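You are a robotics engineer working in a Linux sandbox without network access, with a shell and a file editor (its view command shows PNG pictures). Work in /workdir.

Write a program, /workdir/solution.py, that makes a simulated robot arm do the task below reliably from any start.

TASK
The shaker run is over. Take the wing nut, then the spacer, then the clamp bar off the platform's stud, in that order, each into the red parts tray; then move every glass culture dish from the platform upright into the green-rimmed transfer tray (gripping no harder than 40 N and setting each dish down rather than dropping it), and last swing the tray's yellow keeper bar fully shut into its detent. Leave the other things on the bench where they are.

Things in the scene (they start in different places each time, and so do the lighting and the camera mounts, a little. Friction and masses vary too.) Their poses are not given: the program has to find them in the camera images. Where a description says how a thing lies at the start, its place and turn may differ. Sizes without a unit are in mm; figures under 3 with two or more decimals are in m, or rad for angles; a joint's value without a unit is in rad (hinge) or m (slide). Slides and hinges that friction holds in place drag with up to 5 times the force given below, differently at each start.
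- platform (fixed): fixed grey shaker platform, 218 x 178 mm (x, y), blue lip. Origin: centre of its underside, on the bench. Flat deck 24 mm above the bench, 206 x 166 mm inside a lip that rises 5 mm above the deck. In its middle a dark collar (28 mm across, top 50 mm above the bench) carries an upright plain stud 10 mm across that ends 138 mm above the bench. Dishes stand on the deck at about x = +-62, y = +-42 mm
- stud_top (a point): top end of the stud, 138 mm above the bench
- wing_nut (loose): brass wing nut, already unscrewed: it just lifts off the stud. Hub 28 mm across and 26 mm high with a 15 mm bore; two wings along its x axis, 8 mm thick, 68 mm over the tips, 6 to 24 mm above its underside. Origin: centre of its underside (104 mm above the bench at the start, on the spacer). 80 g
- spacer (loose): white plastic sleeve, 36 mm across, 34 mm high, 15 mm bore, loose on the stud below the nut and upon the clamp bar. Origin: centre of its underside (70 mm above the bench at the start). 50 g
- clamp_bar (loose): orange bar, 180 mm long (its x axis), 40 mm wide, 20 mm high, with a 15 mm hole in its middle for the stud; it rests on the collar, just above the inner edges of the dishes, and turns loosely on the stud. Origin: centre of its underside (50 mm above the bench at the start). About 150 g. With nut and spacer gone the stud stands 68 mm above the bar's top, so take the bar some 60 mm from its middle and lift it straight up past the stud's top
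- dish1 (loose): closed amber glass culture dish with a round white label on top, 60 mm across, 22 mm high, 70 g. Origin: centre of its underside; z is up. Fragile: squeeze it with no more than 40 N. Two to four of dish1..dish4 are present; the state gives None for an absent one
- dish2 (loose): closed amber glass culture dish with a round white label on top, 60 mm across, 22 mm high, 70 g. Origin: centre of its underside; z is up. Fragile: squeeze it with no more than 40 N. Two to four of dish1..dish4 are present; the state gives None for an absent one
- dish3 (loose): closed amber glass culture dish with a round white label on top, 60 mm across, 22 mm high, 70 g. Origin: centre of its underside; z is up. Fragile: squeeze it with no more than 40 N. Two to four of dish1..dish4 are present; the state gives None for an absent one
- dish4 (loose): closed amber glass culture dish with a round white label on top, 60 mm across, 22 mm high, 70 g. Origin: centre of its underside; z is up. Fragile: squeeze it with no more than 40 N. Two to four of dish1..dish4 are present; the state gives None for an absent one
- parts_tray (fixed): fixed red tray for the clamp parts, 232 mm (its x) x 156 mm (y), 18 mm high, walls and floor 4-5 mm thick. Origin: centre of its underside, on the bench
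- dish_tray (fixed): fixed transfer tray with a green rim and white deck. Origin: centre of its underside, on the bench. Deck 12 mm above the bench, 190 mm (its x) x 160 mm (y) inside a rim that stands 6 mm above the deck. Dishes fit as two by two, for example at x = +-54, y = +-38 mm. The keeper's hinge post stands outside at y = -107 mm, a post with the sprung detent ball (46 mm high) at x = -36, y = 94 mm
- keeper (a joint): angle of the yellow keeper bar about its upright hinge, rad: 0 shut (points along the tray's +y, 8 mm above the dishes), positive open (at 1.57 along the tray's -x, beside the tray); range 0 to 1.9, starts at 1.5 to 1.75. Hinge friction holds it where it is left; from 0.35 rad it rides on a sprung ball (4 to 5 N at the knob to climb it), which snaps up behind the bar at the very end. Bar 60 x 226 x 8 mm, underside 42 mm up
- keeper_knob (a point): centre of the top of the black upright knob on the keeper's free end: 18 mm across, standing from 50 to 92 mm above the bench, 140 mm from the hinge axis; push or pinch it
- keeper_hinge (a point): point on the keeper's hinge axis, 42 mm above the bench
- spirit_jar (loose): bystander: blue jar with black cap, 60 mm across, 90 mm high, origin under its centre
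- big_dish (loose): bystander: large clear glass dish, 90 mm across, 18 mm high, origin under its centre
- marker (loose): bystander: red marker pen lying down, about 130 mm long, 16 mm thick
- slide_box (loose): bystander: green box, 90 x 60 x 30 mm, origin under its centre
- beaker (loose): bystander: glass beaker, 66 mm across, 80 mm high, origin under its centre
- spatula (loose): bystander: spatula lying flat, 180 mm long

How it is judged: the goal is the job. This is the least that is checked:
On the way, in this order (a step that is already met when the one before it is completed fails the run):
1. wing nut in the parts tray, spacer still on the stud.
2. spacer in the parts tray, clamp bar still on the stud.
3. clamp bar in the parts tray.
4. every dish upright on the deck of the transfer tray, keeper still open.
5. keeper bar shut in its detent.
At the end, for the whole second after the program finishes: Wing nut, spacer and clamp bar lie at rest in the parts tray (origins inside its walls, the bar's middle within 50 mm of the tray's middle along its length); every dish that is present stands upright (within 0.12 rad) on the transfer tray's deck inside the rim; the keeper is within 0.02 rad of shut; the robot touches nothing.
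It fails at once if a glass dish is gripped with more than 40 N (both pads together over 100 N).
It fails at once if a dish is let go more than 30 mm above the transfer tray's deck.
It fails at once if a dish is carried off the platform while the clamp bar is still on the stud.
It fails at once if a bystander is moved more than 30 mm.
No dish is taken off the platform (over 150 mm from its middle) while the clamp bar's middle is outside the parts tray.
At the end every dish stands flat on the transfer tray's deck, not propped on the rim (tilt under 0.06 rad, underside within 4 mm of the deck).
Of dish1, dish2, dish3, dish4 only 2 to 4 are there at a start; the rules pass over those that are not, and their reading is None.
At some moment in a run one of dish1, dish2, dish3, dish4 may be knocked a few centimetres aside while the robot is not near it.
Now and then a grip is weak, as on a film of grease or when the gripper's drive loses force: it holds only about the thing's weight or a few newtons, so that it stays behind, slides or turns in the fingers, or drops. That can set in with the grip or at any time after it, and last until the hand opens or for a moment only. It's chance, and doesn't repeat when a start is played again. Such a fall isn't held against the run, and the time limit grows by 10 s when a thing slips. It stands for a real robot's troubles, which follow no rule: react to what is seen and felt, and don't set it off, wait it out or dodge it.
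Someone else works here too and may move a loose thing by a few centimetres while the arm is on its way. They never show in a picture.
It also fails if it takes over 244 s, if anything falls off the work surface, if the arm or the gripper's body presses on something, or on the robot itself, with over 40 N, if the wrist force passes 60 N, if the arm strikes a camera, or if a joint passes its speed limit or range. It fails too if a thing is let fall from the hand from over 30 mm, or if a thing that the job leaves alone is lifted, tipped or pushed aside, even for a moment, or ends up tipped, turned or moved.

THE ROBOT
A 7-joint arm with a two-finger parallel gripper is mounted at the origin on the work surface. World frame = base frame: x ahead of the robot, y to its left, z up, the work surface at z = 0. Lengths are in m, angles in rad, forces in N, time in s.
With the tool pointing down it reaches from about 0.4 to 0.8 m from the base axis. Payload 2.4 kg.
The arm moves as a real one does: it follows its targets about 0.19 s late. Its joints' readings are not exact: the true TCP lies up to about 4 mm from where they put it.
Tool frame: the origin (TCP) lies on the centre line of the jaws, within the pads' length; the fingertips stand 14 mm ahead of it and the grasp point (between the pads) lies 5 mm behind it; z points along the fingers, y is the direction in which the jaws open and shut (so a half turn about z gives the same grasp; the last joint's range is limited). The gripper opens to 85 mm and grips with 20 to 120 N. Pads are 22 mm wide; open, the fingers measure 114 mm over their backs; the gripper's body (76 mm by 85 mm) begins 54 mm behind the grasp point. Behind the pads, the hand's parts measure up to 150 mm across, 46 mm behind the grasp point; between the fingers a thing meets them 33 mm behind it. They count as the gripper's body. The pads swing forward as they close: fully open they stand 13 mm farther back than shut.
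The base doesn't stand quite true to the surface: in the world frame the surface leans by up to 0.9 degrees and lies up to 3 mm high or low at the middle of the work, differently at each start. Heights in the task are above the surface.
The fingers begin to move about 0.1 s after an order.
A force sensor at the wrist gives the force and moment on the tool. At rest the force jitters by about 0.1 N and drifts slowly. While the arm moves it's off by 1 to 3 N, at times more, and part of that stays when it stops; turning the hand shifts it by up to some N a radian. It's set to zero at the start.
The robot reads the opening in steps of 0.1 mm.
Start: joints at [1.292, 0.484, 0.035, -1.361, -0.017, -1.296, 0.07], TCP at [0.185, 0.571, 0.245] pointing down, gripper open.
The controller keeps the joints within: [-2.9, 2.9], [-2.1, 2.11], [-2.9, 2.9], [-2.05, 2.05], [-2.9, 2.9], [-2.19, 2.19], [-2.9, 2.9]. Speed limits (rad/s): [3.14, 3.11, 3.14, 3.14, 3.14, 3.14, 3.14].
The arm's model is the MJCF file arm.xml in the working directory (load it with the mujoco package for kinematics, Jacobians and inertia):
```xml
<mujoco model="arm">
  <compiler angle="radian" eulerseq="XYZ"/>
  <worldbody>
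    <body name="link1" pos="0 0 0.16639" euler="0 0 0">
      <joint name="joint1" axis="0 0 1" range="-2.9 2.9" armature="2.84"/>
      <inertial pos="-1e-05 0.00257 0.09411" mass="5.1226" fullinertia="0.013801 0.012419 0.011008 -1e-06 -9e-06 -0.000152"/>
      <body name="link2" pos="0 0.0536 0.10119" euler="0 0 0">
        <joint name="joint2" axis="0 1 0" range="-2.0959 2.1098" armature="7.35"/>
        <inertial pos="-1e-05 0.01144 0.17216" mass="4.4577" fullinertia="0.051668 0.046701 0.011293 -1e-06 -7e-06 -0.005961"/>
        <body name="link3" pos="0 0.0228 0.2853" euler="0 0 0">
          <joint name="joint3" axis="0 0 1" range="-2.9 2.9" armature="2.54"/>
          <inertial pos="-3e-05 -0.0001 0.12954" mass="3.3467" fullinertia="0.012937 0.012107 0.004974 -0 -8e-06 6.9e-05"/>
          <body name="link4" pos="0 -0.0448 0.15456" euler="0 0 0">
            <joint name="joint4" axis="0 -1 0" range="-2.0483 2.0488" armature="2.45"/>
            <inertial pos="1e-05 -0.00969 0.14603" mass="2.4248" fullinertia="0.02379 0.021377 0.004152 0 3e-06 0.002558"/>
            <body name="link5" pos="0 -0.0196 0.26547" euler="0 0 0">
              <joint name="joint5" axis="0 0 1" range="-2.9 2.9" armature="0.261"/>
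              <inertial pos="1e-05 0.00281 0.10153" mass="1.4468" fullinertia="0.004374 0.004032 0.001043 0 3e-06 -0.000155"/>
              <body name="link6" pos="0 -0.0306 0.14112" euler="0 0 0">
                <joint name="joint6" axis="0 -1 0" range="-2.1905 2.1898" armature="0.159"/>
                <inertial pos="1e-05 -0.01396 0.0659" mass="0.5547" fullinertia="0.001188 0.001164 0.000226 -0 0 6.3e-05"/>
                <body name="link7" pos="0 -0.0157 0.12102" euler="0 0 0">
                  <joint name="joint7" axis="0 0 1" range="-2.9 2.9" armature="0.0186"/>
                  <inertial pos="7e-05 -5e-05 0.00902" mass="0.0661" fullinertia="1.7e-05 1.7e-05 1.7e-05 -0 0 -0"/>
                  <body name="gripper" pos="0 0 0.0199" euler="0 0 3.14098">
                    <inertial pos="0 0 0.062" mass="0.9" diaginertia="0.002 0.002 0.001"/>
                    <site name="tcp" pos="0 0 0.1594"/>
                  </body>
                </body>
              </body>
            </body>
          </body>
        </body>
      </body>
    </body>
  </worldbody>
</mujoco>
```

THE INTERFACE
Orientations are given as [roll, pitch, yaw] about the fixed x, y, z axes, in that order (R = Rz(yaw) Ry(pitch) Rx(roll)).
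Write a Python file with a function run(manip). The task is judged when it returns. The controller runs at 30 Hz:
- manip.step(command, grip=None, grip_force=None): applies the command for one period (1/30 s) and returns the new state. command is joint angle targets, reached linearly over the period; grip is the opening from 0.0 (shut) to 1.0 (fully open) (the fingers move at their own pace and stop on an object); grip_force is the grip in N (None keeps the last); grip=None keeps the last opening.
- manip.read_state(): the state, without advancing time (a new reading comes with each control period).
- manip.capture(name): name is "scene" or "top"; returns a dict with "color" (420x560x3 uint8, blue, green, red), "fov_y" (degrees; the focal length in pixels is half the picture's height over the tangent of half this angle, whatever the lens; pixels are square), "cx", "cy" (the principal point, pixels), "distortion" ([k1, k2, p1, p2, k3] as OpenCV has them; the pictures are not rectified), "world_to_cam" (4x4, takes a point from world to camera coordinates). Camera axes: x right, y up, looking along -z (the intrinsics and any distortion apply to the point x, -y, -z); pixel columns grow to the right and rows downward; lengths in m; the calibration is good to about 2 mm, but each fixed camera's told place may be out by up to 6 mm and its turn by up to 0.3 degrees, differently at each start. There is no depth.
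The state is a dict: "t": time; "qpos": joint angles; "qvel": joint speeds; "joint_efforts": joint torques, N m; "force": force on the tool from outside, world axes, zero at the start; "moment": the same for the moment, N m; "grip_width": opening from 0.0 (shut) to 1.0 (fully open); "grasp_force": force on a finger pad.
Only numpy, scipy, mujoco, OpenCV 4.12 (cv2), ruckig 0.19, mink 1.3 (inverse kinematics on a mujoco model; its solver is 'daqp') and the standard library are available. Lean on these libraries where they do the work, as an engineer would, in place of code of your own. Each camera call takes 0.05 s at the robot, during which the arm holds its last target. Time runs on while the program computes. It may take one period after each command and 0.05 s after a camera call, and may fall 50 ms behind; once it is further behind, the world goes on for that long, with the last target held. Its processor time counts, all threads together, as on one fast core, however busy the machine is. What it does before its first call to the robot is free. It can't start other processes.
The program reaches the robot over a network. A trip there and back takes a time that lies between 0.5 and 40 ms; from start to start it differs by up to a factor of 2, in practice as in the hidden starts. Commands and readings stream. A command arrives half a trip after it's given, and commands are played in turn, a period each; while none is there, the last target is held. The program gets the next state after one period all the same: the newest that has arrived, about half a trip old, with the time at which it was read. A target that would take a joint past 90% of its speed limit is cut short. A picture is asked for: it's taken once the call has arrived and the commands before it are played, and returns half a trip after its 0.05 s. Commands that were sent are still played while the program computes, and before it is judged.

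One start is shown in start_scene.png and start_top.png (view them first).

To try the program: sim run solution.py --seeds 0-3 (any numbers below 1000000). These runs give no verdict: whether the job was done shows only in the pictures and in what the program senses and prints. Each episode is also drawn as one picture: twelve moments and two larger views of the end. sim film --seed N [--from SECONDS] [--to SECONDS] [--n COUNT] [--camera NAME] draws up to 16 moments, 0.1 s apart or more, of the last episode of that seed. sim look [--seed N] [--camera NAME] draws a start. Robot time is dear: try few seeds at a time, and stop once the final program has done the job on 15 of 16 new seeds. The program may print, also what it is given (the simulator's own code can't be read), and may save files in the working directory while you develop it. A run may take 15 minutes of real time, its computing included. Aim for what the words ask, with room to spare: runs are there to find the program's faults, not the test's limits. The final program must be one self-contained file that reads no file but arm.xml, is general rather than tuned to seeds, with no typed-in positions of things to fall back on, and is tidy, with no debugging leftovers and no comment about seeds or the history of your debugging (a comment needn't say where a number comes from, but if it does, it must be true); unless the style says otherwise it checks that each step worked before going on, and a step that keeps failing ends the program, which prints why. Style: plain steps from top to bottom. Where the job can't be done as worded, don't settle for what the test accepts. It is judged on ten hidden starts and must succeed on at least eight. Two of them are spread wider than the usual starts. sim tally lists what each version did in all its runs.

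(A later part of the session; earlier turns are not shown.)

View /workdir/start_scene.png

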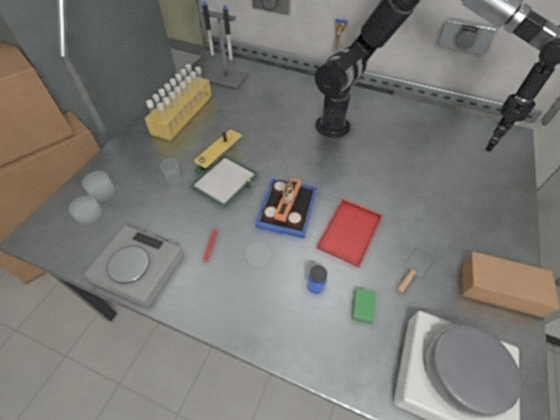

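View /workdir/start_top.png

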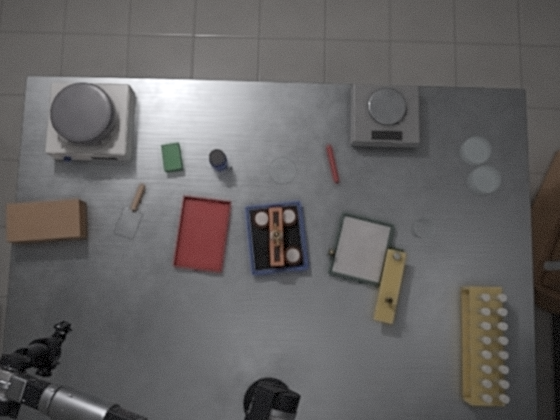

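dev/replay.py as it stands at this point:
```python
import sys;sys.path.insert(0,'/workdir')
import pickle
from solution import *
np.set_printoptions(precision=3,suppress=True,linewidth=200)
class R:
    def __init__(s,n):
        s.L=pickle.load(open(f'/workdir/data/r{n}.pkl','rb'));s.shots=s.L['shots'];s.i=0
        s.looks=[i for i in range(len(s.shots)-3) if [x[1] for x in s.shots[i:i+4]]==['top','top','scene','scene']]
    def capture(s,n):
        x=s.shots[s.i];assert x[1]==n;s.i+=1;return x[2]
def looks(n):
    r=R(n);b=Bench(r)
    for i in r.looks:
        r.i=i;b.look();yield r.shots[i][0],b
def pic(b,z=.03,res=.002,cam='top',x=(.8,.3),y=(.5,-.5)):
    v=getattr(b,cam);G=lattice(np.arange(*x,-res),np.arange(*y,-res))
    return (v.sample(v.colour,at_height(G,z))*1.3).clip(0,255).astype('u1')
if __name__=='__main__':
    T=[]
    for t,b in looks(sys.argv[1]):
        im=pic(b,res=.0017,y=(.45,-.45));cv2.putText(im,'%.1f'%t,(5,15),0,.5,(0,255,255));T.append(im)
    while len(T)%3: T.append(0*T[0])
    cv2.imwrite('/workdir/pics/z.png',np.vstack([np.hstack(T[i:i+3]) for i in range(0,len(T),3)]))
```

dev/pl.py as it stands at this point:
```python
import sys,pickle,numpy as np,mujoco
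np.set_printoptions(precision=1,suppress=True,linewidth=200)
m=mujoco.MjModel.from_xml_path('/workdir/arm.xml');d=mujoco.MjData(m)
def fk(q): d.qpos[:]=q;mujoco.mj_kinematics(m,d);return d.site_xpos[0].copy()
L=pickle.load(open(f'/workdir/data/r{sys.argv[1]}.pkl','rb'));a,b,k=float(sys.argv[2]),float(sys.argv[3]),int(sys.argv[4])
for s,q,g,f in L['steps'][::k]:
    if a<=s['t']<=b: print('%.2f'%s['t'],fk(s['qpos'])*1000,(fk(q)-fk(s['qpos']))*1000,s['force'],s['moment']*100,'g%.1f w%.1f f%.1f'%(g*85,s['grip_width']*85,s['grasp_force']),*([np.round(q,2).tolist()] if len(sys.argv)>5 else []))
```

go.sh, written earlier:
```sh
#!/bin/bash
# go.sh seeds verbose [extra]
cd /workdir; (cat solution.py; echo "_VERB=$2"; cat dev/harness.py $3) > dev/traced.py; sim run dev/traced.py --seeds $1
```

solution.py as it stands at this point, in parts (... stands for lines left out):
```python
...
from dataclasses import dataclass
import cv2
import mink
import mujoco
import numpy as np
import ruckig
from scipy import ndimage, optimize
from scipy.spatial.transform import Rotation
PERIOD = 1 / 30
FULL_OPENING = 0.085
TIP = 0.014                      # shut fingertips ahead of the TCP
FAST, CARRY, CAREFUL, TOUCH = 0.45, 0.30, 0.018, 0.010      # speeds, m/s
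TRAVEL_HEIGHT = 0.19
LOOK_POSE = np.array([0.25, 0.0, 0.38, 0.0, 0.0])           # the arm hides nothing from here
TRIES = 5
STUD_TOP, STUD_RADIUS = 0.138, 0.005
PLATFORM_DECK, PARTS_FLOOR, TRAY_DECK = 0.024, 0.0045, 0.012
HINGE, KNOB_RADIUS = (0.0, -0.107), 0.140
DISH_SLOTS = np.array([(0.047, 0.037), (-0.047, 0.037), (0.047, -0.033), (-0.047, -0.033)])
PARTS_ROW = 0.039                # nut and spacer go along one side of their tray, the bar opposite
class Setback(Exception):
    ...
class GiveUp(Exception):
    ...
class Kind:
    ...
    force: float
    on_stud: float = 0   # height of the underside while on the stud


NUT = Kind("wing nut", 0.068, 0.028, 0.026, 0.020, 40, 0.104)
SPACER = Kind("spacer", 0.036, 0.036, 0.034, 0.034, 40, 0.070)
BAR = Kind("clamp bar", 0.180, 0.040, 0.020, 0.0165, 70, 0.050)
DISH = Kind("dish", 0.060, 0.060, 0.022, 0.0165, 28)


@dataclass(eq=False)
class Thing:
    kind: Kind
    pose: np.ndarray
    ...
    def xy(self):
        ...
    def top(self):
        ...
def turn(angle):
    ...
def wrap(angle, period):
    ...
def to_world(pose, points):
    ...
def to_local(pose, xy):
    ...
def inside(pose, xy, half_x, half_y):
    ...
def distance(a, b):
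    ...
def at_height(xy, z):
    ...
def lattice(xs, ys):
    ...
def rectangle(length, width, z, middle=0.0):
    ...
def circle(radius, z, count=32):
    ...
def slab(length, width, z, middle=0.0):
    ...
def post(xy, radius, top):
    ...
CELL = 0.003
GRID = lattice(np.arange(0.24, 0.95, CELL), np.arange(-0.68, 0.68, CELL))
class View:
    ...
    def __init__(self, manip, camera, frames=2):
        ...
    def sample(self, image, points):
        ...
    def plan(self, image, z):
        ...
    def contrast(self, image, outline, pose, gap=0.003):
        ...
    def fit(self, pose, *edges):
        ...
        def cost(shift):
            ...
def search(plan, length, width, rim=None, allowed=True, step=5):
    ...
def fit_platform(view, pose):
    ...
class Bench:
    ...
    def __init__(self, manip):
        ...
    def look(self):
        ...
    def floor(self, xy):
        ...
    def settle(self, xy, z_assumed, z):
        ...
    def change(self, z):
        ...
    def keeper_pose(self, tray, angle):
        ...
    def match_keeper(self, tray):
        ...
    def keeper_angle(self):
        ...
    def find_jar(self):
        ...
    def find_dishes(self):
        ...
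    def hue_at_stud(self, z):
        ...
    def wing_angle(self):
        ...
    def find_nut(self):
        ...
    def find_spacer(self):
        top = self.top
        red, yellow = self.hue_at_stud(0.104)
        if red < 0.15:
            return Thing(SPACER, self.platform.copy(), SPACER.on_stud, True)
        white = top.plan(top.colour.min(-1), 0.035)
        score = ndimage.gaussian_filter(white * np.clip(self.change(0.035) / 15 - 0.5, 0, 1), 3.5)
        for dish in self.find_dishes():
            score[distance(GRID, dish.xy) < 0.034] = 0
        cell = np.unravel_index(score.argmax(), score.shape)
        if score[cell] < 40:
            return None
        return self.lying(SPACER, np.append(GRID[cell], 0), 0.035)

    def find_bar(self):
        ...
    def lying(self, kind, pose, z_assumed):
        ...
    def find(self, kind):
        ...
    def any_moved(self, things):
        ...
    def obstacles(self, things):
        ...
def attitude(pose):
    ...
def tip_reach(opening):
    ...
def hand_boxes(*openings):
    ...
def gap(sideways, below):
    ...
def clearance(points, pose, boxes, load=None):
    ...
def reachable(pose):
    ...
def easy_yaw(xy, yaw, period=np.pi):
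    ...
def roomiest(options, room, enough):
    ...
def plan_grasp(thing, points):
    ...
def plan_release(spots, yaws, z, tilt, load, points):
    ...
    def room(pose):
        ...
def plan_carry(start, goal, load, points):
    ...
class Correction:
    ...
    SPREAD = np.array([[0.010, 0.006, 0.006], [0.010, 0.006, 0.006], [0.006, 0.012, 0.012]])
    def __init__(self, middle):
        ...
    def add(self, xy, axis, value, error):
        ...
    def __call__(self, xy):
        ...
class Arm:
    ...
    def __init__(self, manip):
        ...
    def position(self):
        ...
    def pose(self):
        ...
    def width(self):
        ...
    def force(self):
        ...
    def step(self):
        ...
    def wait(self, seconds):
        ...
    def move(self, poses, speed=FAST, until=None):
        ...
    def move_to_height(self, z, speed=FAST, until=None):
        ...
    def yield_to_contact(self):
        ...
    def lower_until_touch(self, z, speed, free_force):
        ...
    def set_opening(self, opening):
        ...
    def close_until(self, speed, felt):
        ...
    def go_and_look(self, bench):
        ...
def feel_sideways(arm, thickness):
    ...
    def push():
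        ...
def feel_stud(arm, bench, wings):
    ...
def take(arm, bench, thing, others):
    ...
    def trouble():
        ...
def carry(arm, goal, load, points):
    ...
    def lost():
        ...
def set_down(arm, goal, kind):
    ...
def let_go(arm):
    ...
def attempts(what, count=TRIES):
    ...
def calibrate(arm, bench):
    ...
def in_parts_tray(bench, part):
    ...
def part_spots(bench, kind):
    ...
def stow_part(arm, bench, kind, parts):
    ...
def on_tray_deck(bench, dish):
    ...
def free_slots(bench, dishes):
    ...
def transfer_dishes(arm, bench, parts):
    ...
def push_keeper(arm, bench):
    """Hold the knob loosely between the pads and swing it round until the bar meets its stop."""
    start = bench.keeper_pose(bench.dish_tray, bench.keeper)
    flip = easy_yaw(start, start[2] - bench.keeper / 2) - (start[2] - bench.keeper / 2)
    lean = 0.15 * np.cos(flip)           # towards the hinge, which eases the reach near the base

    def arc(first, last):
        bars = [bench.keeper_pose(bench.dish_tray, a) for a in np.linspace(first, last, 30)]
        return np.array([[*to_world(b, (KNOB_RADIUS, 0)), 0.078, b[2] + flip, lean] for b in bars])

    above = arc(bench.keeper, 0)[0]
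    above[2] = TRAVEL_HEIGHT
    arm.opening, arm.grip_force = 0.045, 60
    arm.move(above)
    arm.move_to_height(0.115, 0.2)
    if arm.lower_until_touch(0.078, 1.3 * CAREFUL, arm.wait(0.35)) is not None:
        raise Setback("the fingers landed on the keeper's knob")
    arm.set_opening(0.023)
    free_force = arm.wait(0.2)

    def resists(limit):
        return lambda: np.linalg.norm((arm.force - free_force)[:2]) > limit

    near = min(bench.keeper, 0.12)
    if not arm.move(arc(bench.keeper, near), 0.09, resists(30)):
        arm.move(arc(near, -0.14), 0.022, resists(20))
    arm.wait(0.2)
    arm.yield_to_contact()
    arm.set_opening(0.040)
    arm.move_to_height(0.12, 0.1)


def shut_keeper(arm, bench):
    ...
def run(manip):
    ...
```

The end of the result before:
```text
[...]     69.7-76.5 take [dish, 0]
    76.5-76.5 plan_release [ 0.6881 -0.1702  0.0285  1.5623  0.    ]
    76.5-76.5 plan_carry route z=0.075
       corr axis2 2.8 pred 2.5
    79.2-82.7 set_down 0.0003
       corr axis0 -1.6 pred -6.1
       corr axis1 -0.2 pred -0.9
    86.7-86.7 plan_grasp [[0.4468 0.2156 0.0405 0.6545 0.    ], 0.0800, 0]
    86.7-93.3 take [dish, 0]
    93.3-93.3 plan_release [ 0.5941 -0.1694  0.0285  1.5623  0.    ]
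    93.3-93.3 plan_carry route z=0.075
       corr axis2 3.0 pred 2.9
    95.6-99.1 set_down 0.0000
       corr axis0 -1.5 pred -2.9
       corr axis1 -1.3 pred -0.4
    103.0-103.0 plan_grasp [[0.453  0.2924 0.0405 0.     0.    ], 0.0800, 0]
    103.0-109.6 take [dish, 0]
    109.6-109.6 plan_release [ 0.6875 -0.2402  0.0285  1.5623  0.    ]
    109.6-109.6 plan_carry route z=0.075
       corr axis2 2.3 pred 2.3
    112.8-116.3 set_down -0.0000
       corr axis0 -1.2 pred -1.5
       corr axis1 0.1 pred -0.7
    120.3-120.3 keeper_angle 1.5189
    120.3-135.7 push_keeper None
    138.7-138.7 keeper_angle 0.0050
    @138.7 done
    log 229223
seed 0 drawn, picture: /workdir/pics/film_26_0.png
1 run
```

```bash
cd /workdir; python dev/replay.py 229223; python dev/pl.py 229223 126.5 136 4; python dev/pl.py 229223 73.5 77 4;  python dev/pl.py 229223 57 67 8
```

View /workdir/pics/z.png

View /workdir/pics/film_26_0.png

```text
126.62 [ 501.8 -283.6   79.5] [1.9 7.4 1.1] [ 1.  -2.2  0.3] [-12.3  -1.3  -3.6] g23.0 w22.9 f0.2
126.76 [ 502.9 -278.7   79.5] [2.2 7.3 1.1] [ 1.9 -2.8  0.5] [-12.5  -1.8  -3.9] g23.0 w22.9 f0.2
126.89 [ 504.2 -273.9   79.6] [2.5 7.3 1.1] [ 1.3 -1.7  0.5] [-12.1  -0.5  -4. ] g23.0 w22.9 f0.2
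127.03 [ 505.3 -269.6   79.7] [3.2 7.7 1. ] [ 1.3 -2.9  0.4] [-11.9  -0.7  -3.2] g23.0 w22.9 f0.2
127.16 [ 506.3 -265.7   79.9] [4.2 8.5 0.8] [ 1.8 -2.9  0.8] [-13.5   0.8  -3.6] g23.0 w22.9 f0.2
127.29 [ 508.1 -261.1   79.9] [4.5 8.5 0.8] [ 2.  -2.6  0.2] [-12.    1.2  -3.6] g23.0 w22.9 f0.2
127.42 [ 510.2 -256.4   80. ] [4.7 8.4 0.8] [ 0.6 -3.6  0.9] [-12.    1.1  -4.3] g23.0 w22.9 f0.2
127.56 [ 512.3 -251.9   80. ] [5.  8.2 0.8] [ 1.2 -3.   0.7] [-11.7   2.1  -3.4] g23.0 w22.9 f0.2
127.69 [ 514.7 -247.4   80. ] [5.3 8.1 0.8] [ 0.8 -2.8  0.8] [-12.2   2.1  -3.6] g23.0 w22.9 f0.2
127.83 [ 517.1 -243.    80. ] [5.6 7.9 0.8] [ 1.  -3.3  0.8] [-12.5   3.1  -4. ] g23.0 w22.9 f0.2
127.96 [ 519.8 -238.8   80. ] [5.8 7.8 0.8] [ 1.1 -1.7 -0.2] [-8.  11.5 -4.6] g23.0 w22.9 f0.3
128.09 [ 522.7 -234.6   80. ] [6.1 7.6 0.8] [ 0.6 -1.5  1.4] [-7.4 11.9 -4.9] g23.0 w22.9 f0.3
128.22 [ 525.3 -230.4   79.8] [6.7 7.4 1. ] [ 1.2 -3.6  0.3] [-12.8   1.   -4.2] g23.0 w22.9 f0.2
128.36 [ 527.9 -226.2   80. ] [7.4 7.  0.9] [ 1.1 -3.2  0.7] [-7.8  7.1 -4.9] g23.0 w22.9 f0.2
128.49 [ 531.2 -222.3   80.4] [7.6 6.8 0.5] [ 0.2 -1.8  0.9] [-4.2 10.3 -5. ] g23.0 w22.9 f0.3
128.62 [ 534.5 -218.5   80.4] [7.9 6.5 0.5] [ 1.  -1.4  0.8] [-2.7 14.1 -5.4] g23.0 w22.9 f0.3
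128.76 [ 538.1 -214.9   80.4] [8.2 6.3 0.5] [ 0.7 -4.   0.9] [-1.9 14.1 -5.3] g23.0 w22.9 f0.3
128.89 [ 541.7 -211.4   80.4] [8.3 6.  0.5] [ 0.3 -3.2  1.2] [-1.3 14.4 -5.9] g23.0 w22.9 f0.3
129.03 [ 545.5 -208.1   80.4] [8.5 5.8 0.5] [ 0.1 -3.1  1.7] [-1.3 13.7 -6. ] g23.0 w22.9 f0.3
129.16 [ 549.5 -204.9   80.4] [8.7 5.5 0.5] [-0.3 -1.9  1.4] [-0.8 13.7 -5.9] g23.0 w22.9 f0.3
129.29 [ 553.5 -201.8   80.4] [8.9 5.2 0.5] [ 1.  -2.6  1.2] [-0.9 13.7 -5. ] g23.0 w22.9 f0.3
129.43 [ 557.9 -198.5   80.4] [8.8 4.6 0.5] [ 0.  -2.3  0.4] [-5.  10.7 -5.4] g23.0 w22.9 f0.3
129.56 [ 562.5 -195.1   80.5] [8.6 3.8 0.4] [ 0.3 -3.5 -0.1] [-11.6   4.6  -4.1] g23.0 w22.9 f0.2
129.69 [ 566.9 -192.3   80.5] [8.7 3.3 0.4] [ 0.1 -3.3  1.2] [-11.9   4.9  -4.2] g23.0 w22.9 f0.2
129.82 [ 571.3 -189.8   80.5] [8.8 3.  0.4] [ 1.1 -3.6  1.7] [-8.2  5.9 -4.5] g23.0 w22.9 f0.2
129.96 [ 575.9 -187.4   80.5] [9.  2.6 0.4] [ 0.6 -3.7  0.4] [-5.5  8.9 -4.4] g23.0 w22.9 f0.3
130.09 [ 580.4 -185.2   80.4] [9.1 2.3 0.4] [-0.7 -3.   0.1] [-3.6  9.5 -4.4] g23.0 w22.9 f0.3
130.22 [ 585.1 -183.2   80.4] [9.3 1.9 0.5] [-0.9 -3.4  1.1] [-2.3 10.3 -4.6] g23.0 w22.9 f0.3
130.36 [ 589.8 -181.4   80.3] [9.4 1.5 0.5] [-0.  -4.3  0.2] [-1.  10.1 -4.7] g23.0 w22.9 f0.3
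130.49 [ 593.2 -180.3   80.2] [10.9  1.8  0.6] [-5.1 -2.6  3.8] [ -4.9  78.8 -18.1] g23.0 w23.1 f2.1
130.62 [ 599.1 -178.5   80.2] [10.   1.1  0.6] [-1.4 -2.7  1.2] [ 8.8 26.4 -7.5] g23.0 w22.9 f0.7
130.76 [ 603.7 -177.8   80.1] [10.3  1.4  0.8] [-1.4 -2.2  0.3] [13.  26.9 -9.1] g23.0 w22.9 f0.7
130.89 [ 608.5 -177.1   80. ] [10.5  1.4  0.8] [-1.3 -2.6  1.3] [15.4 27.4 -8.7] g23.0 w22.9 f0.7
131.03 [ 614.3 -176.2   80.2] [7.8 0.9 0.6] [-2.3 -1.5 -0.3] [14.9 24.8 -8.1] g23.0 w22.9 f0.7
131.16 [ 619.6 -175.4   80.4] [2.6 0.2 0.4] [-1.6 -2.4 -0.1] [17.3 22.  -8.2] g23.0 w22.9 f0.7
131.29 [ 621.6 -175.    80.5] [ 0.6 -0.2  0.3] [-0.7 -4.1 -0.1] [-13.2  15.8  -5.2] g23.0 w22.9 f0.6
131.43 [ 622.1 -174.7   80.8] [ 0.9 -0.5  0. ] [-0.9 -3.8 -0.3] [-10.3  17.   -4.8] g23.0 w22.9 f0.6
131.56 [ 622.4 -174.6   80.9] [ 1.8 -0.4 -0.1] [-1.1 -3.3 -0.8] [ 0.5 19.  -6.8] g23.0 w22.9 f0.6
131.69 [ 623.5 -174.6   80.8] [ 2.  -0.3 -0. ] [-1.3 -1.6  0.4] [19.5 23.8 -9.2] g23.0 w22.9 f0.7
131.82 [ 624.7 -174.9   80.9] [ 2.   0.1 -0.1] [-1.5 -2.   0.3] [17.6 23.9 -8.1] g23.0 w22.9 f0.7
131.96 [ 625.8 -175.4   80.9] [ 2.2  0.7 -0.1] [-0.9 -1.9  0.4] [17.9 22.8 -8.5] g23.0 w22.9 f0.7
132.09 [ 626.9 -175.7   80.8] [ 2.3  1.1 -0.1] [-1.8 -2.   0.7] [17.8 24.7 -8.5] g23.0 w22.9 f0.7
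132.22 [ 628.2 -175.5   80.9] [ 2.2  1.  -0.1] [-1.  -3.4  0.2] [-3.9 18.9 -5.8] g23.0 w22.9 f0.6
132.36 [ 629.5 -175.4   80.9] [ 2.2  0.9 -0.1] [-1.3 -4.1 -0.1] [-14.2  17.6  -5.1] g23.0 w22.9 f0.6
132.49 [ 630.8 -175.2   80.9] [ 2.1  0.8 -0.1] [-0.9 -4.  -0.1] [-19.   17.6  -4.5] g23.0 w22.9 f0.6
132.62 [ 632.1 -174.8   80.9] [ 2.   0.4 -0.1] [-1.2 -4.9  0.5] [-19.3  17.3  -4.6] g23.0 w22.9 f0.6
132.76 [ 633.4 -174.6   80.9] [ 2.   0.2 -0.1] [-0.9 -4.9  0.3] [-20.   17.4  -5.3] g23.0 w22.9 f0.6
132.89 [ 634.6 -174.5   80.8] [ 2.   0.1 -0.1] [-1.6 -4.1  0.9] [-19.1  19.1  -4.8] g23.0 w22.9 f0.6
133.03 [ 635.8 -174.4   80.8] [ 2.   0.1 -0.1] [-1.1 -4.3  1.1] [-19.4  19.1  -5.3] g23.0 w22.9 f0.6
133.16 [ 637.1 -174.4   80.8] [ 2.   0.  -0.1] [-0.9 -3.7  1.1] [-18.7  17.   -4.5] g23.0 w22.9 f0.5
133.29 [ 638.5 -174.2   80.8] [ 1.8 -0.2 -0. ] [-0.3 -3.5  1.1] [-7.7  5.8 -3.4] g23.0 w22.9 f0.2
133.43 [ 639.9 -173.9   80.8] [ 1.7 -0.4 -0. ] [ 0.6 -2.9  0.7] [-0.9 -0.9 -2.8] g23.0 w22.9 f0.0
133.56 [ 641.  -174.1   80.8] [ 1.8 -0.3 -0. ] [-0.2 -3.   0.4] [-0.3 -1.7 -3. ] g23.0 w22.9 f0.0
133.69 [ 641.3 -174.3   80.7] [ 2.8 -0.2  0.1] [-3.8 -1.7  2.8] [ 18.7  65.6 -14.9] g23.0 w22.9 f1.9
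133.82 [ 641.4 -174.4   80.6] [ 3.9 -0.2  0.2] [-7.7 -0.4  5. ] [ 30.  136.9 -27.9] g23.0 w23.1 f3.9
133.96 [ 641.5 -174.5   80.5] [ 5.  -0.1  0.2] [-11.1   0.5   7.2] [ 39.9 195.9 -38.4] g23.0 w23.1 f5.6
134.09 [ 641.6 -174.6   80.4] [ 6.2 -0.1  0.3] [-15.    1.3   8.6] [ 48.2 254.1 -48. ] g23.0 w23.1 f7.3
134.22 [ 641.7 -174.7   80.3] [ 7.3 -0.1  0.4] [-17.8   1.9  10.7] [ 55.5 313.5 -58.3] g23.0 w23.1 f9.1
134.36 [ 641.8 -174.8   80.2] [7.5 0.  0.5] [-21.2   2.5  12.3] [ 65.2 373.4 -69.3] g23.0 w23.1 f10.8
134.49 [ 641.8 -174.9   80.2] [-0.1  0.  -0. ] [-23.3   4.   14.1] [ 80.4 409.  -76.3] g23.0 w23.1 f11.9
134.62 [ 641.7 -174.8   80.1] [ 0.1 -0.1  0.1] [-18.6  -0.5  15.7] [  3.3 343.5 -57.2] g23.0 w23.1 f9.7
134.76 [ 641.5 -174.7   80.4] [ 0.3 -0.2 -0.2] [-9.  -5.7  8.9] [-64.2 160.4 -22.4] g23.0 w23.1 f4.3
134.89 [ 641.4 -174.8   80.4] [ 0.4 -0.1 -0.3] [-6.6 -4.1  8. ] [-39.3 119.2 -18.5] g40.0 w23.1 f3.1
135.03 [ 643.2 -173.7   79.9] [-1.4 -1.2  0.3] [ 0.1 -3.   1. ] [-0.5 -2.2 -3.1] g40.0 w39.2 f0.0
135.16 [ 642.4 -173.5   79.4] [-0.5 -1.3  3.9] [-0.3 -3.   0.4] [-1.4 -1.  -2.5] g40.0 w39.9 f0.0
135.29 [ 642.3 -174.2   80.7] [-0.5 -0.7 15. ] [ 0.3 -3.2 -0. ] [ 0.  -3.6 -3.1] g40.0 w39.9 f0.0
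135.43 [ 640.7 -174.8   87.5] [ 1.1 -0.1 21.5] [-0.8 -2.9 -0.2] [-1.   0.6 -2.4] g40.0 w39.9 f0.0
135.56 [ 641.7 -175.1  100.6] [ 0.2  0.2 20. ] [-0.5 -3.5  0.1] [-1.  -1.2 -2.6] g40.0 w39.9 f0.0
135.69 [ 642.1 -175.1  113.7] [-0.3  0.2  9.1] [ 0.3 -2.9  0.2] [-0.9 -1.8 -2.6] g40.0 w39.9 f0.0
135.82 [ 642.4 -175.1  121. ] [-0.5  0.2  4.9] [ 0.4 -3.3  0.7] [-1.2 -1.6 -2.9] g40.0 w39.9 f0.0
135.96 [ 641.6 -174.9  123.1] [ 0.2 -0.  21.9] [ 0.2 -3.1 -0.3] [ 0.2 -1.4 -2.5] g40.0 w39.9 f0.0
73.58 [562.2 197.1  60.4] [-0.2 -0.5 -2.7] [ 1.3 -1.6  0.5] [-4.3 -5.  -1.5] g80.0 w80.0 f0.0
73.71 [562.2 196.9  59.2] [-0.2 -0.3 -3.8] [ 1.3 -1.7  1.2] [-4.3 -5.  -1.3] g80.0 w80.0 f0.0
73.84 [562.1 196.4  56.9] [-0.2  0.2 -4. ] [ 1.8 -1.   0.6] [-4.3 -5.  -1.8] g80.0 w80.0 f0.0
73.97 [562.  196.3  54.4] [-0.1  0.3 -3.9] [ 1.3 -1.1  0.3] [-3.4 -5.7 -1.7] g80.0 w80.0 f0.0
74.11 [562.  196.4  52.1] [-0.   0.2 -3.9] [ 1.6 -1.1  0.6] [-4.4 -5.4 -1.6] g80.0 w80.0 f0.0
74.24 [561.9 196.6  49.7] [-0.   0.  -3.9] [ 1.4 -1.5  0.2] [-3.9 -5.2 -2. ] g80.0 w80.0 f0.0
74.38 [561.9 196.6  47.3] [ 0.  -0.  -1.8] [ 1.1 -1.9  0.3] [-4.4 -5.4 -1.3] g80.0 w80.0 f0.0
74.51 [561.8 196.6  45.8] [ 0.1  0.  -0.3] [ 1.3 -1.   0.5] [-3.6 -5.2 -1.8] g80.0 w80.0 f0.0
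74.64 [561.9 196.6  45.6] [ 0.  -0.  -0.1] [ 1.6 -1.3  0.6] [-4.  -4.6 -1.8] g74.7 w80.0 f0.0
74.78 [562.  196.6  45.6] [-0.  -0.  -0.1] [ 1.5 -1.3  0.6] [-5.  -5.  -1.5] g69.4 w74.9 f0.0
74.91 [562.  196.6  45.6] [-0.  -0.  -0.1] [ 1.4 -1.4  0.5] [-4.1 -5.4 -1.7] g64.0 w69.6 f0.0
75.04 [562.  196.6  45.6] [-0.  -0.  -0.1] [ 1.3 -1.4  0.4] [-3.9 -5.9 -1.8] g58.7 w64.2 f0.0
75.17 [562.  196.6  45.7] [-0.1 -0.  -0.2] [ 1.1 -1.8  7. ] [-7.  10.  -1.4] g53.4 w59.1 f13.5
75.31 [562.1 196.6  45.8] [-0.2 -0.  -0.3] [ 0.4 -0.7 14. ] [19.2  8.9 -2.6] g0.0 w58.6 f27.3
75.44 [562.1 196.6  45.8] [-0.2 -0.  -0.3] [ 0.7 -0.4 13.8] [18.5  8.  -2.3] g0.0 w58.6 f27.3
75.58 [562.1 196.6  45.8] [-0.1 -0.  -0.3] [ 0.8 -0.4 13.9] [18.6  6.4 -2.6] g0.0 w58.6 f27.3
75.71 [562.1 196.6  45.8] [-0.1 -0.   0.1] [ 0.7 -0.5 13.8] [19.   7.3 -2.4] g0.0 w58.6 f27.3
75.84 [562.1 196.6  45.8] [-0.2 -0.   7.2] [ 0.7 -0.5 12.9] [18.5  4.5 -1.7] g0.0 w58.6 f27.2
75.97 [560.9 196.3  46.9] [ 1.   0.3 15.3] [ 1.3 -1.5 -0.7] [-3.8 -4.6 -1.4] g0.0 w58.5 f30.2
76.11 [560.3 196.4  54.5] [ 1.6  0.2 17.2] [ 2. -1.  0.] [-3.9 -4.7 -1.8] g0.0 w58.5 f30.2
76.24 [561.6 196.6  65.1] [ 0.4 -0.  14.5] [ 1.9 -1.1 -1.3] [-3.8 -5.2 -2. ] g0.0 w58.5 f30.2
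76.38 [561.9 196.7  74.4] [-0.  -0.1  6.1] [ 0.9 -1.3 -0.1] [-3.9 -4.6 -1.8] g0.0 w58.5 f30.2
76.51 [562.2 196.7  79.4] [-0.3 -0.1  1.1] [ 1.2 -0.8 -0.4] [-3.3 -5.2 -1.3] g0.0 w58.5 f30.2
76.64 [561.8 196.4  80.1] [0.1 0.1 0.4] [ 1.  -1.2 -0.4] [-4.1 -4.8 -2. ] g0.0 w58.5 f30.2
76.78 [561.8 196.3  80.1] [ 1.4 -3.4  0.3] [ 1.2 -1.3 -0.7] [-4.8 -4.4 -1.6] g0.0 w58.5 f30.2
76.91 [562.3 195.2  80.4] [  5.7 -17.6  -0.1] [ 0.1 -0.8 -1.1] [-1.1 -3.5 -0.9] g0.0 w58.5 f30.2
57.01 [446.  248.5  81.4] [ 0.1 -0.2 -3.9] [ 0.5 -1.3  0.5] [-4.4 -5.6 -1.6] g60.0 w60.0 f0.0
57.27 [446.  248.5  76.6] [ 0.1 -0.2 -3.9] [ 1.7 -2.   0.4] [-4.6 -4.6 -1.4] g60.0 w60.0 f0.0
57.54 [445.9 248.4  72.6] [ 0.1 -0.1 -0.4] [ 1.6 -1.8  0.5] [-4.6 -5.6 -1.8] g60.0 w60.0 f0.0
57.81 [446.2 248.   72.2] [-0.1  0.4 -0.1] [ 1.5 -1.5  0.4] [-4.9 -5.7 -2. ] g50.7 w56.2 f0.0
58.08 [446.1 248.1  72.1] [0.  0.2 0. ] [ 1.6 -1.4  0.4] [-4.  -6.1 -1.5] g40.0 w45.5 f0.0
58.34 [446.  248.3  72.2] [ 0.1  0.1 -0. ] [-0.3 -0.9  5.5] [ 2.9  6.3 -0. ] g0.0 w38.2 f71.2
58.61 [446.  248.3  72.2] [ 0.1  0.1 -0. ] [-0.  -1.3  5.2] [-0.9  1.1 -0.6] g0.0 w38.2 f71.2
58.88 [446.  248.3  72.2] [0.1 0.1 5.1] [ 0.1 -1.3  5.2] [-0.5  0.3 -0.4] g0.0 w38.2 f71.2
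59.14 [444.9 247.8  79.4] [ 1.1  0.5 16.5] [ 2.1 -2.  -1.3] [-4.1  4.3 -1.5] g0.0 w38.2 f70.4
59.41 [446.  248.4  99.2] [ 0.  -0.1 15.4] [ 1.7 -1.1 -0.8] [-3.3  4.3 -1.3] g0.0 w38.2 f70.4
59.67 [446.4 247.7 118.1] [-0.3  0.6 15.2] [ 2.4 -0.4 -1.2] [-3.5  4.2 -1.9] g0.0 w38.2 f70.4
59.94 [446.1 248.3 136.6] [ 0.  -0.  15.3] [ 1.1 -1.8 -1.4] [-3.1  3.5 -2. ] g0.0 w38.2 f70.4
60.21 [445.8 248.9 155.2] [ 0.3 -0.6 14.9] [ 1.6 -0.3 -1.3] [-3.3  4.4 -1.2] g0.0 w38.2 f70.4
60.48 [446.3 248.7 170.4] [-0.2 -0.3  1.7] [ 1.1 -0.9 -1.1] [-4.3  3.3 -1.4] g0.0 w38.2 f70.4
60.74 [446.  248.2 171.7] [ 1.8 -2.6  0.4] [ 1.5 -1.4 -1.7] [-4.8  3.8 -2. ] g0.0 w38.2 f70.4
61.01 [452.  239.2 172.5] [ 25.7 -41.2  -0.7] [ 1.4 -1.4 -1.2] [ 5.   9.1 -0.6] g0.0 w38.2 f70.4
61.27 [485.8 186.7 172.9] [ 34.2 -55.7  -1.6] [ 1.9 -1.3 -1.1] [-2.8  5.  -1. ] g0.0 w38.2 f70.4
61.54 [527.8 120.  172.4] [ 34.5 -56.1  -1.6] [ 1.6 -2.1 -1.8] [-3.7  3.8 -1.4] g0.0 w38.2 f70.4
61.81 [569.9  52.9 171.9] [ 28.9 -46.8  -1.6] [ 1.1 -2.4 -1.7] [-4.8  3.3 -2.3] g0.0 w38.2 f70.4
62.08 [599.6   3.9 171.1] [ 4.4 -6.  -0.8] [ 1.2 -2.6 -1.5] [-11.7  -0.3  -1.6] g0.0 w38.2 f70.4
62.34 [604.1  -1.7 170.1] [-0.1 -0.4 -3. ] [ 1.1 -1.  -1.3] [-4.4  5.1 -1.5] g0.0 w38.2 f70.4
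62.61 [604.9  -1.5 162.1] [ -0.9  -0.7 -31.3] [ 1.8 -0.1 -1.3] [-3.8  2.9 -1.5] g0.0 w38.2 f70.4
62.88 [604.   -2.3 123.4] [  0.1   0.1 -32.6] [ 1.5 -1.2 -1.7] [-3.5  4.  -1.4] g0.0 w38.2 f70.4
63.14 [604.2  -2.3  83.7] [ -0.1   0.1 -28.9] [ 1.3 -0.5 -0.9] [-4.   3.6 -0.9] g0.0 w38.2 f70.4
63.41 [603.5  -2.2  54.6] [ 0.6  0.  -2.8] [ 1.4 -1.1 -2.1] [-4.5  5.6 -1.7] g0.0 w38.2 f70.4
63.67 [604.5  -1.9  52.6] [-0.4 -0.2 -1.2] [ 1.5 -1.2 -1.4] [-3.9  3.9 -2. ] g0.0 w38.2 f70.4
63.94 [604.3  -1.9  50.6] [-0.3 -0.2 -3.9] [ 1.1 -1.1 -0.8] [-5.3  4.  -1.5] g0.0 w38.2 f70.4
64.21 [604.1  -2.1  45.7] [-0.   0.  -3.8] [ 1.2 -1.2 -1. ] [-4.2  4.3 -2.3] g0.0 w38.2 f70.4
64.47 [604.1  -2.4  41. ] [ 0.   0.3 -3.9] [ 1.3 -1.4 -1.3] [-4.6  4.5 -2.1] g0.0 w38.2 f70.4
64.74 [604.1  -2.1  36.2] [-0.  -0.  -3.4] [ 1.7 -0.9 -1.1] [-4.   4.2 -1.5] g0.0 w38.2 f70.4
65.01 [604.  -2.  33.] [ 0.1 -0.1 -0.2] [ 1.2 -1.2 -1.4] [-3.9  4.3 -1.1] g0.0 w38.2 f70.4
65.28 [604.3  -2.2  32.4] [-0.2  0.1 -2.2] [ 1.5 -1.6 -1.2] [-4.7  3.  -1.6] g0.0 w38.2 f70.4
65.54 [604.   -2.2  29.7] [ 0.   0.1 -2.2] [ 1.9 -1.3 -0.8] [-3.3  4.2 -1.3] g0.0 w38.2 f70.4
65.81 [604.1  -2.2  27. ] [ 0.   0.1 -2.2] [ 1.9 -1.2 -0.7] [-4.7  3.7 -1.4] g0.0 w38.2 f70.4
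66.08 [604.1  -2.3  24.5] [-0.1  0.1 -2.3] [-0.3 -0.7  6.7] [12.7 31.3 -0.9] g0.0 w38.2 f71.5
66.34 [604.2  -2.3  24.5] [-0.  0.  0.] [-1.7 -0.5 11.7] [15.1 49.7 -3.7] g0.0 w38.2 f71.9
66.61 [604.1  -2.2  24.2] [ 0.  -0.   0.3] [ 1.5 -1.1 -0.1] [-3.2 -3.4 -1.5] g52.2 w50.1 f0.0
66.88 [604.1  -2.3  24.3] [ 0.1  0.  12.4] [ 1.6 -1.   0.2] [-4.7 -8.1 -1.5] g52.2 w52.2 f0.0
```

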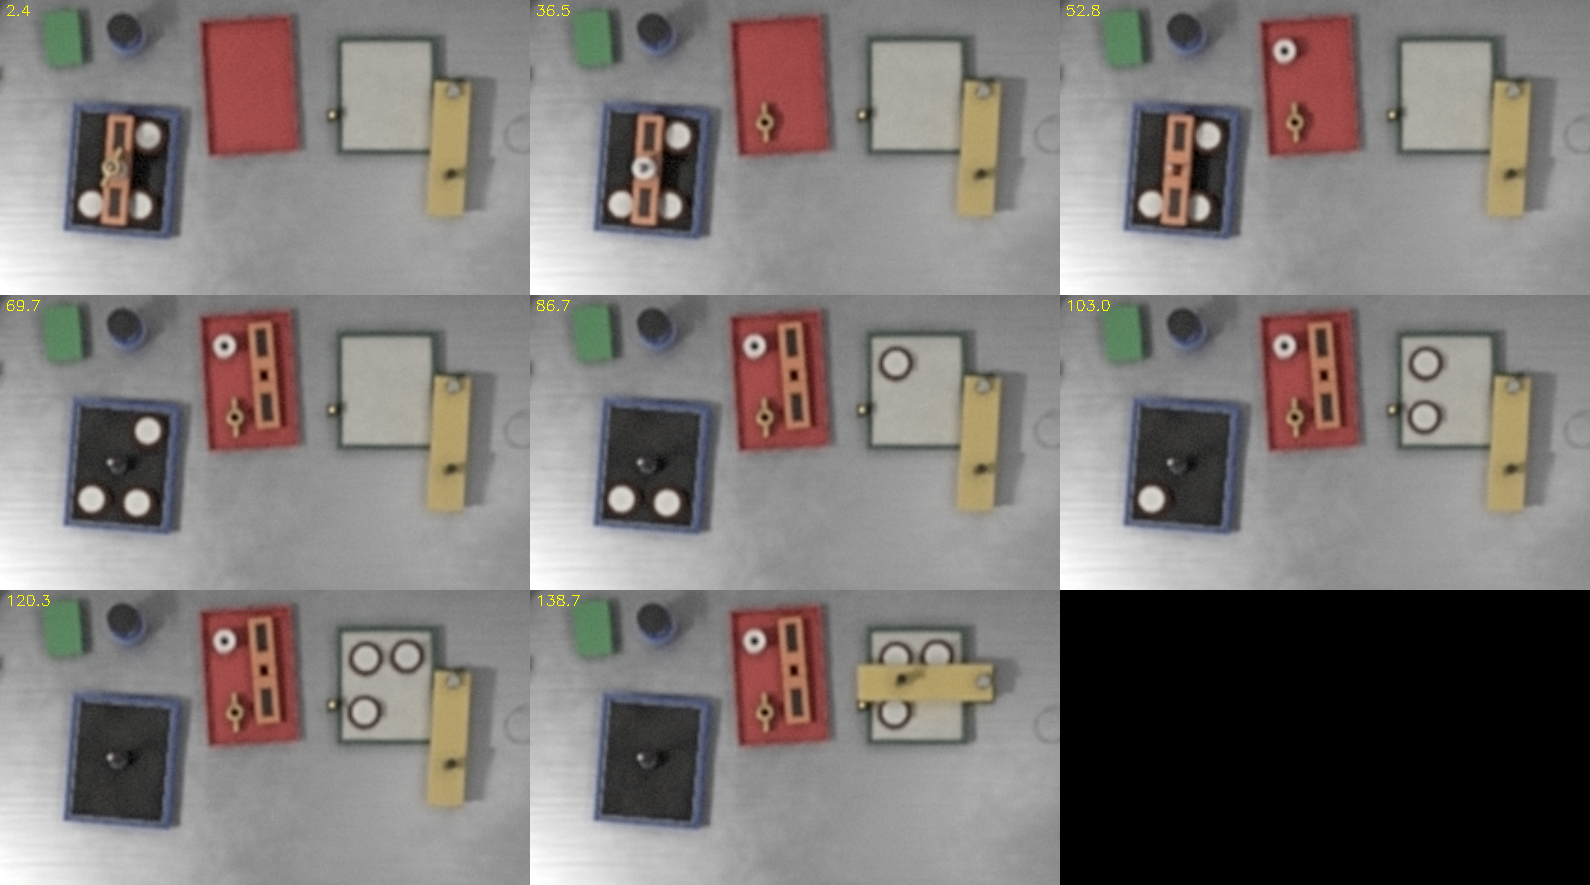

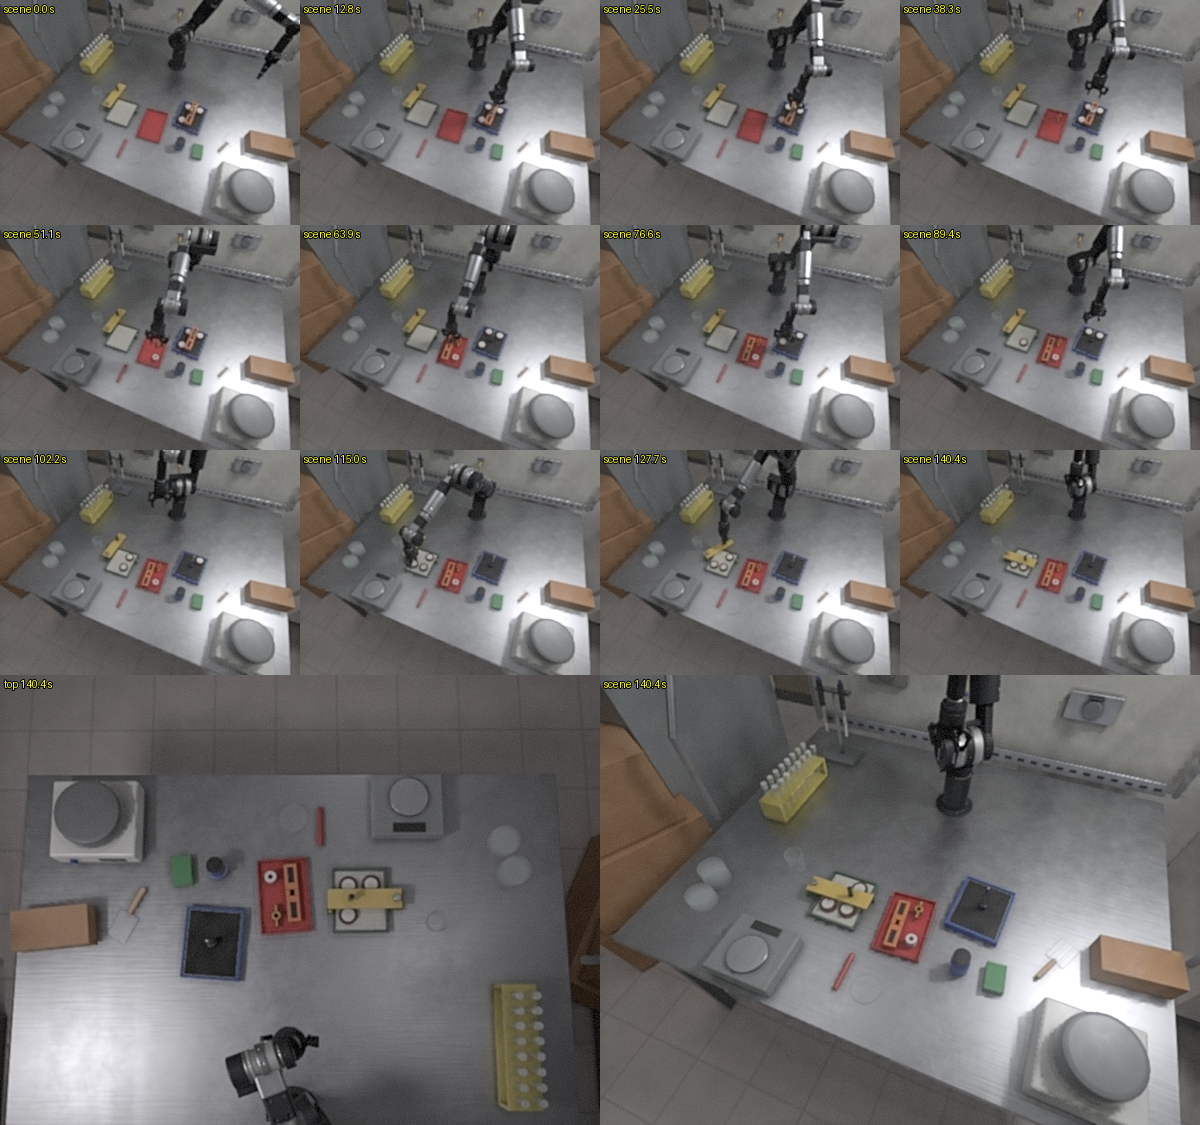

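```bash
cd /workdir; python - <<'E'
s=open('solution.py').read()
s=s.replace("top.plan(top.colour.min(-1), 0.035)","top.plan(top.colour.min(-1) * (top.yellow < 0.1), 0.035)")
s=s.replace("0.0165, 28)","0.0165, 26)").replace("resists(20)","resists(15)")
open('solution.py','w').write(s)
E
time dev/go.sh 1-6 0
```

```text
seed 1: ran (150.33 s, 1.61 s of it while the program computed)
  peaks (forces smoothed over 0.04 s; joint_speed as a share of its limit): {'wrist_N': 13.09, 'joint_speed': 0.63}; upsets: ['dish3 knocked at 35.9 s']
  printed:
    @135.9 a dish is missing from the picture
    @135.9 a dish is missing from the picture
    @144.1 the jaws shut to 34 mm on the dish
    @147.3 a dish is missing from the picture
    @147.3 a dish is missing from the picture
    @147.3 a dish is missing from the picture
    @147.3 a dish is missing from the picture
    @147.3 stopped: could not get every dish into the transfer tray in 11 tries
    log 231104
seed 2: ran (141.78 s, 1.5 s of it while the program computed)
  peaks (forces smoothed over 0.04 s; joint_speed as a share of its limit): {'wrist_N': 20.9, 'joint_speed': 0.63}; upsets: ['dish4 knocked at 47.8 s']
  printed:
    @140.1 done
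    log 230925
seed 3: ran (129.32 s, 1.35 s of it while the program computed)
  peaks (forces smoothed over 0.04 s; joint_speed as a share of its limit): {'wrist_N': 22.61, 'joint_speed': 0.61}; upsets: ['dish3 knocked at 29.9 s']
  printed:
    @43.0 the grip on the spacer is weak
    @127.6 done
    log 230800
seed 4: ran (139.07 s, 1.41 s of it while the program computed)
  peaks (forces smoothed over 0.04 s; joint_speed as a share of its limit): {'wrist_N': 24.22, 'joint_speed': 0.6}
  printed:
    @137.5 done
    log 230850
seed 5: ran (131.03 s, 1.23 s of it while the program computed)
  peaks (forces smoothed over 0.04 s; joint_speed as a share of its limit): {'wrist_N': 24.35, 'joint_speed': 0.6}; upsets: ['dish4 knocked at 53.3 s']
  printed:
    @43.2 the grip on the spacer is weak
    @129.3 done
    log 232554
seed 6: ran (141.97 s, 1.38 s of it while the program computed)
  peaks (forces smoothed over 0.04 s; joint_speed as a share of its limit): {'wrist_N': 17.93, 'joint_speed': 0.63}; upsets: ['dish1 knocked at 28.2 s']
  printed:
    @77.8 the jaws shut to 36 mm on the dish
    @86.8 the grip on the dish is weak
    @138.4 a dish is missing from the picture
    @138.4 a dish is missing from the picture
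    @138.4 a dish is missing from the picture
    @138.4 a dish is missing from the picture
    @138.4 a dish is missing from the picture
    @138.4 a dish is missing from the picture
    @138.4 stopped: could not get every dish into the transfer tray in 11 tries
    log 232758
seed 1 drawn, picture: /workdir/pics/film_32_1.png
seed 2 drawn, picture: /workdir/pics/film_32_2.png
seed 3 drawn, picture: /workdir/pics/film_32_3.png
seed 4 drawn, picture: /workdir/pics/film_32_4.png
seed 5 drawn, picture: /workdir/pics/film_32_5.png
seed 6 drawn, picture: /workdir/pics/film_32_6.png
6 run

real	5m38.695s
user	0m0.033s
sys	0m0.005s
```

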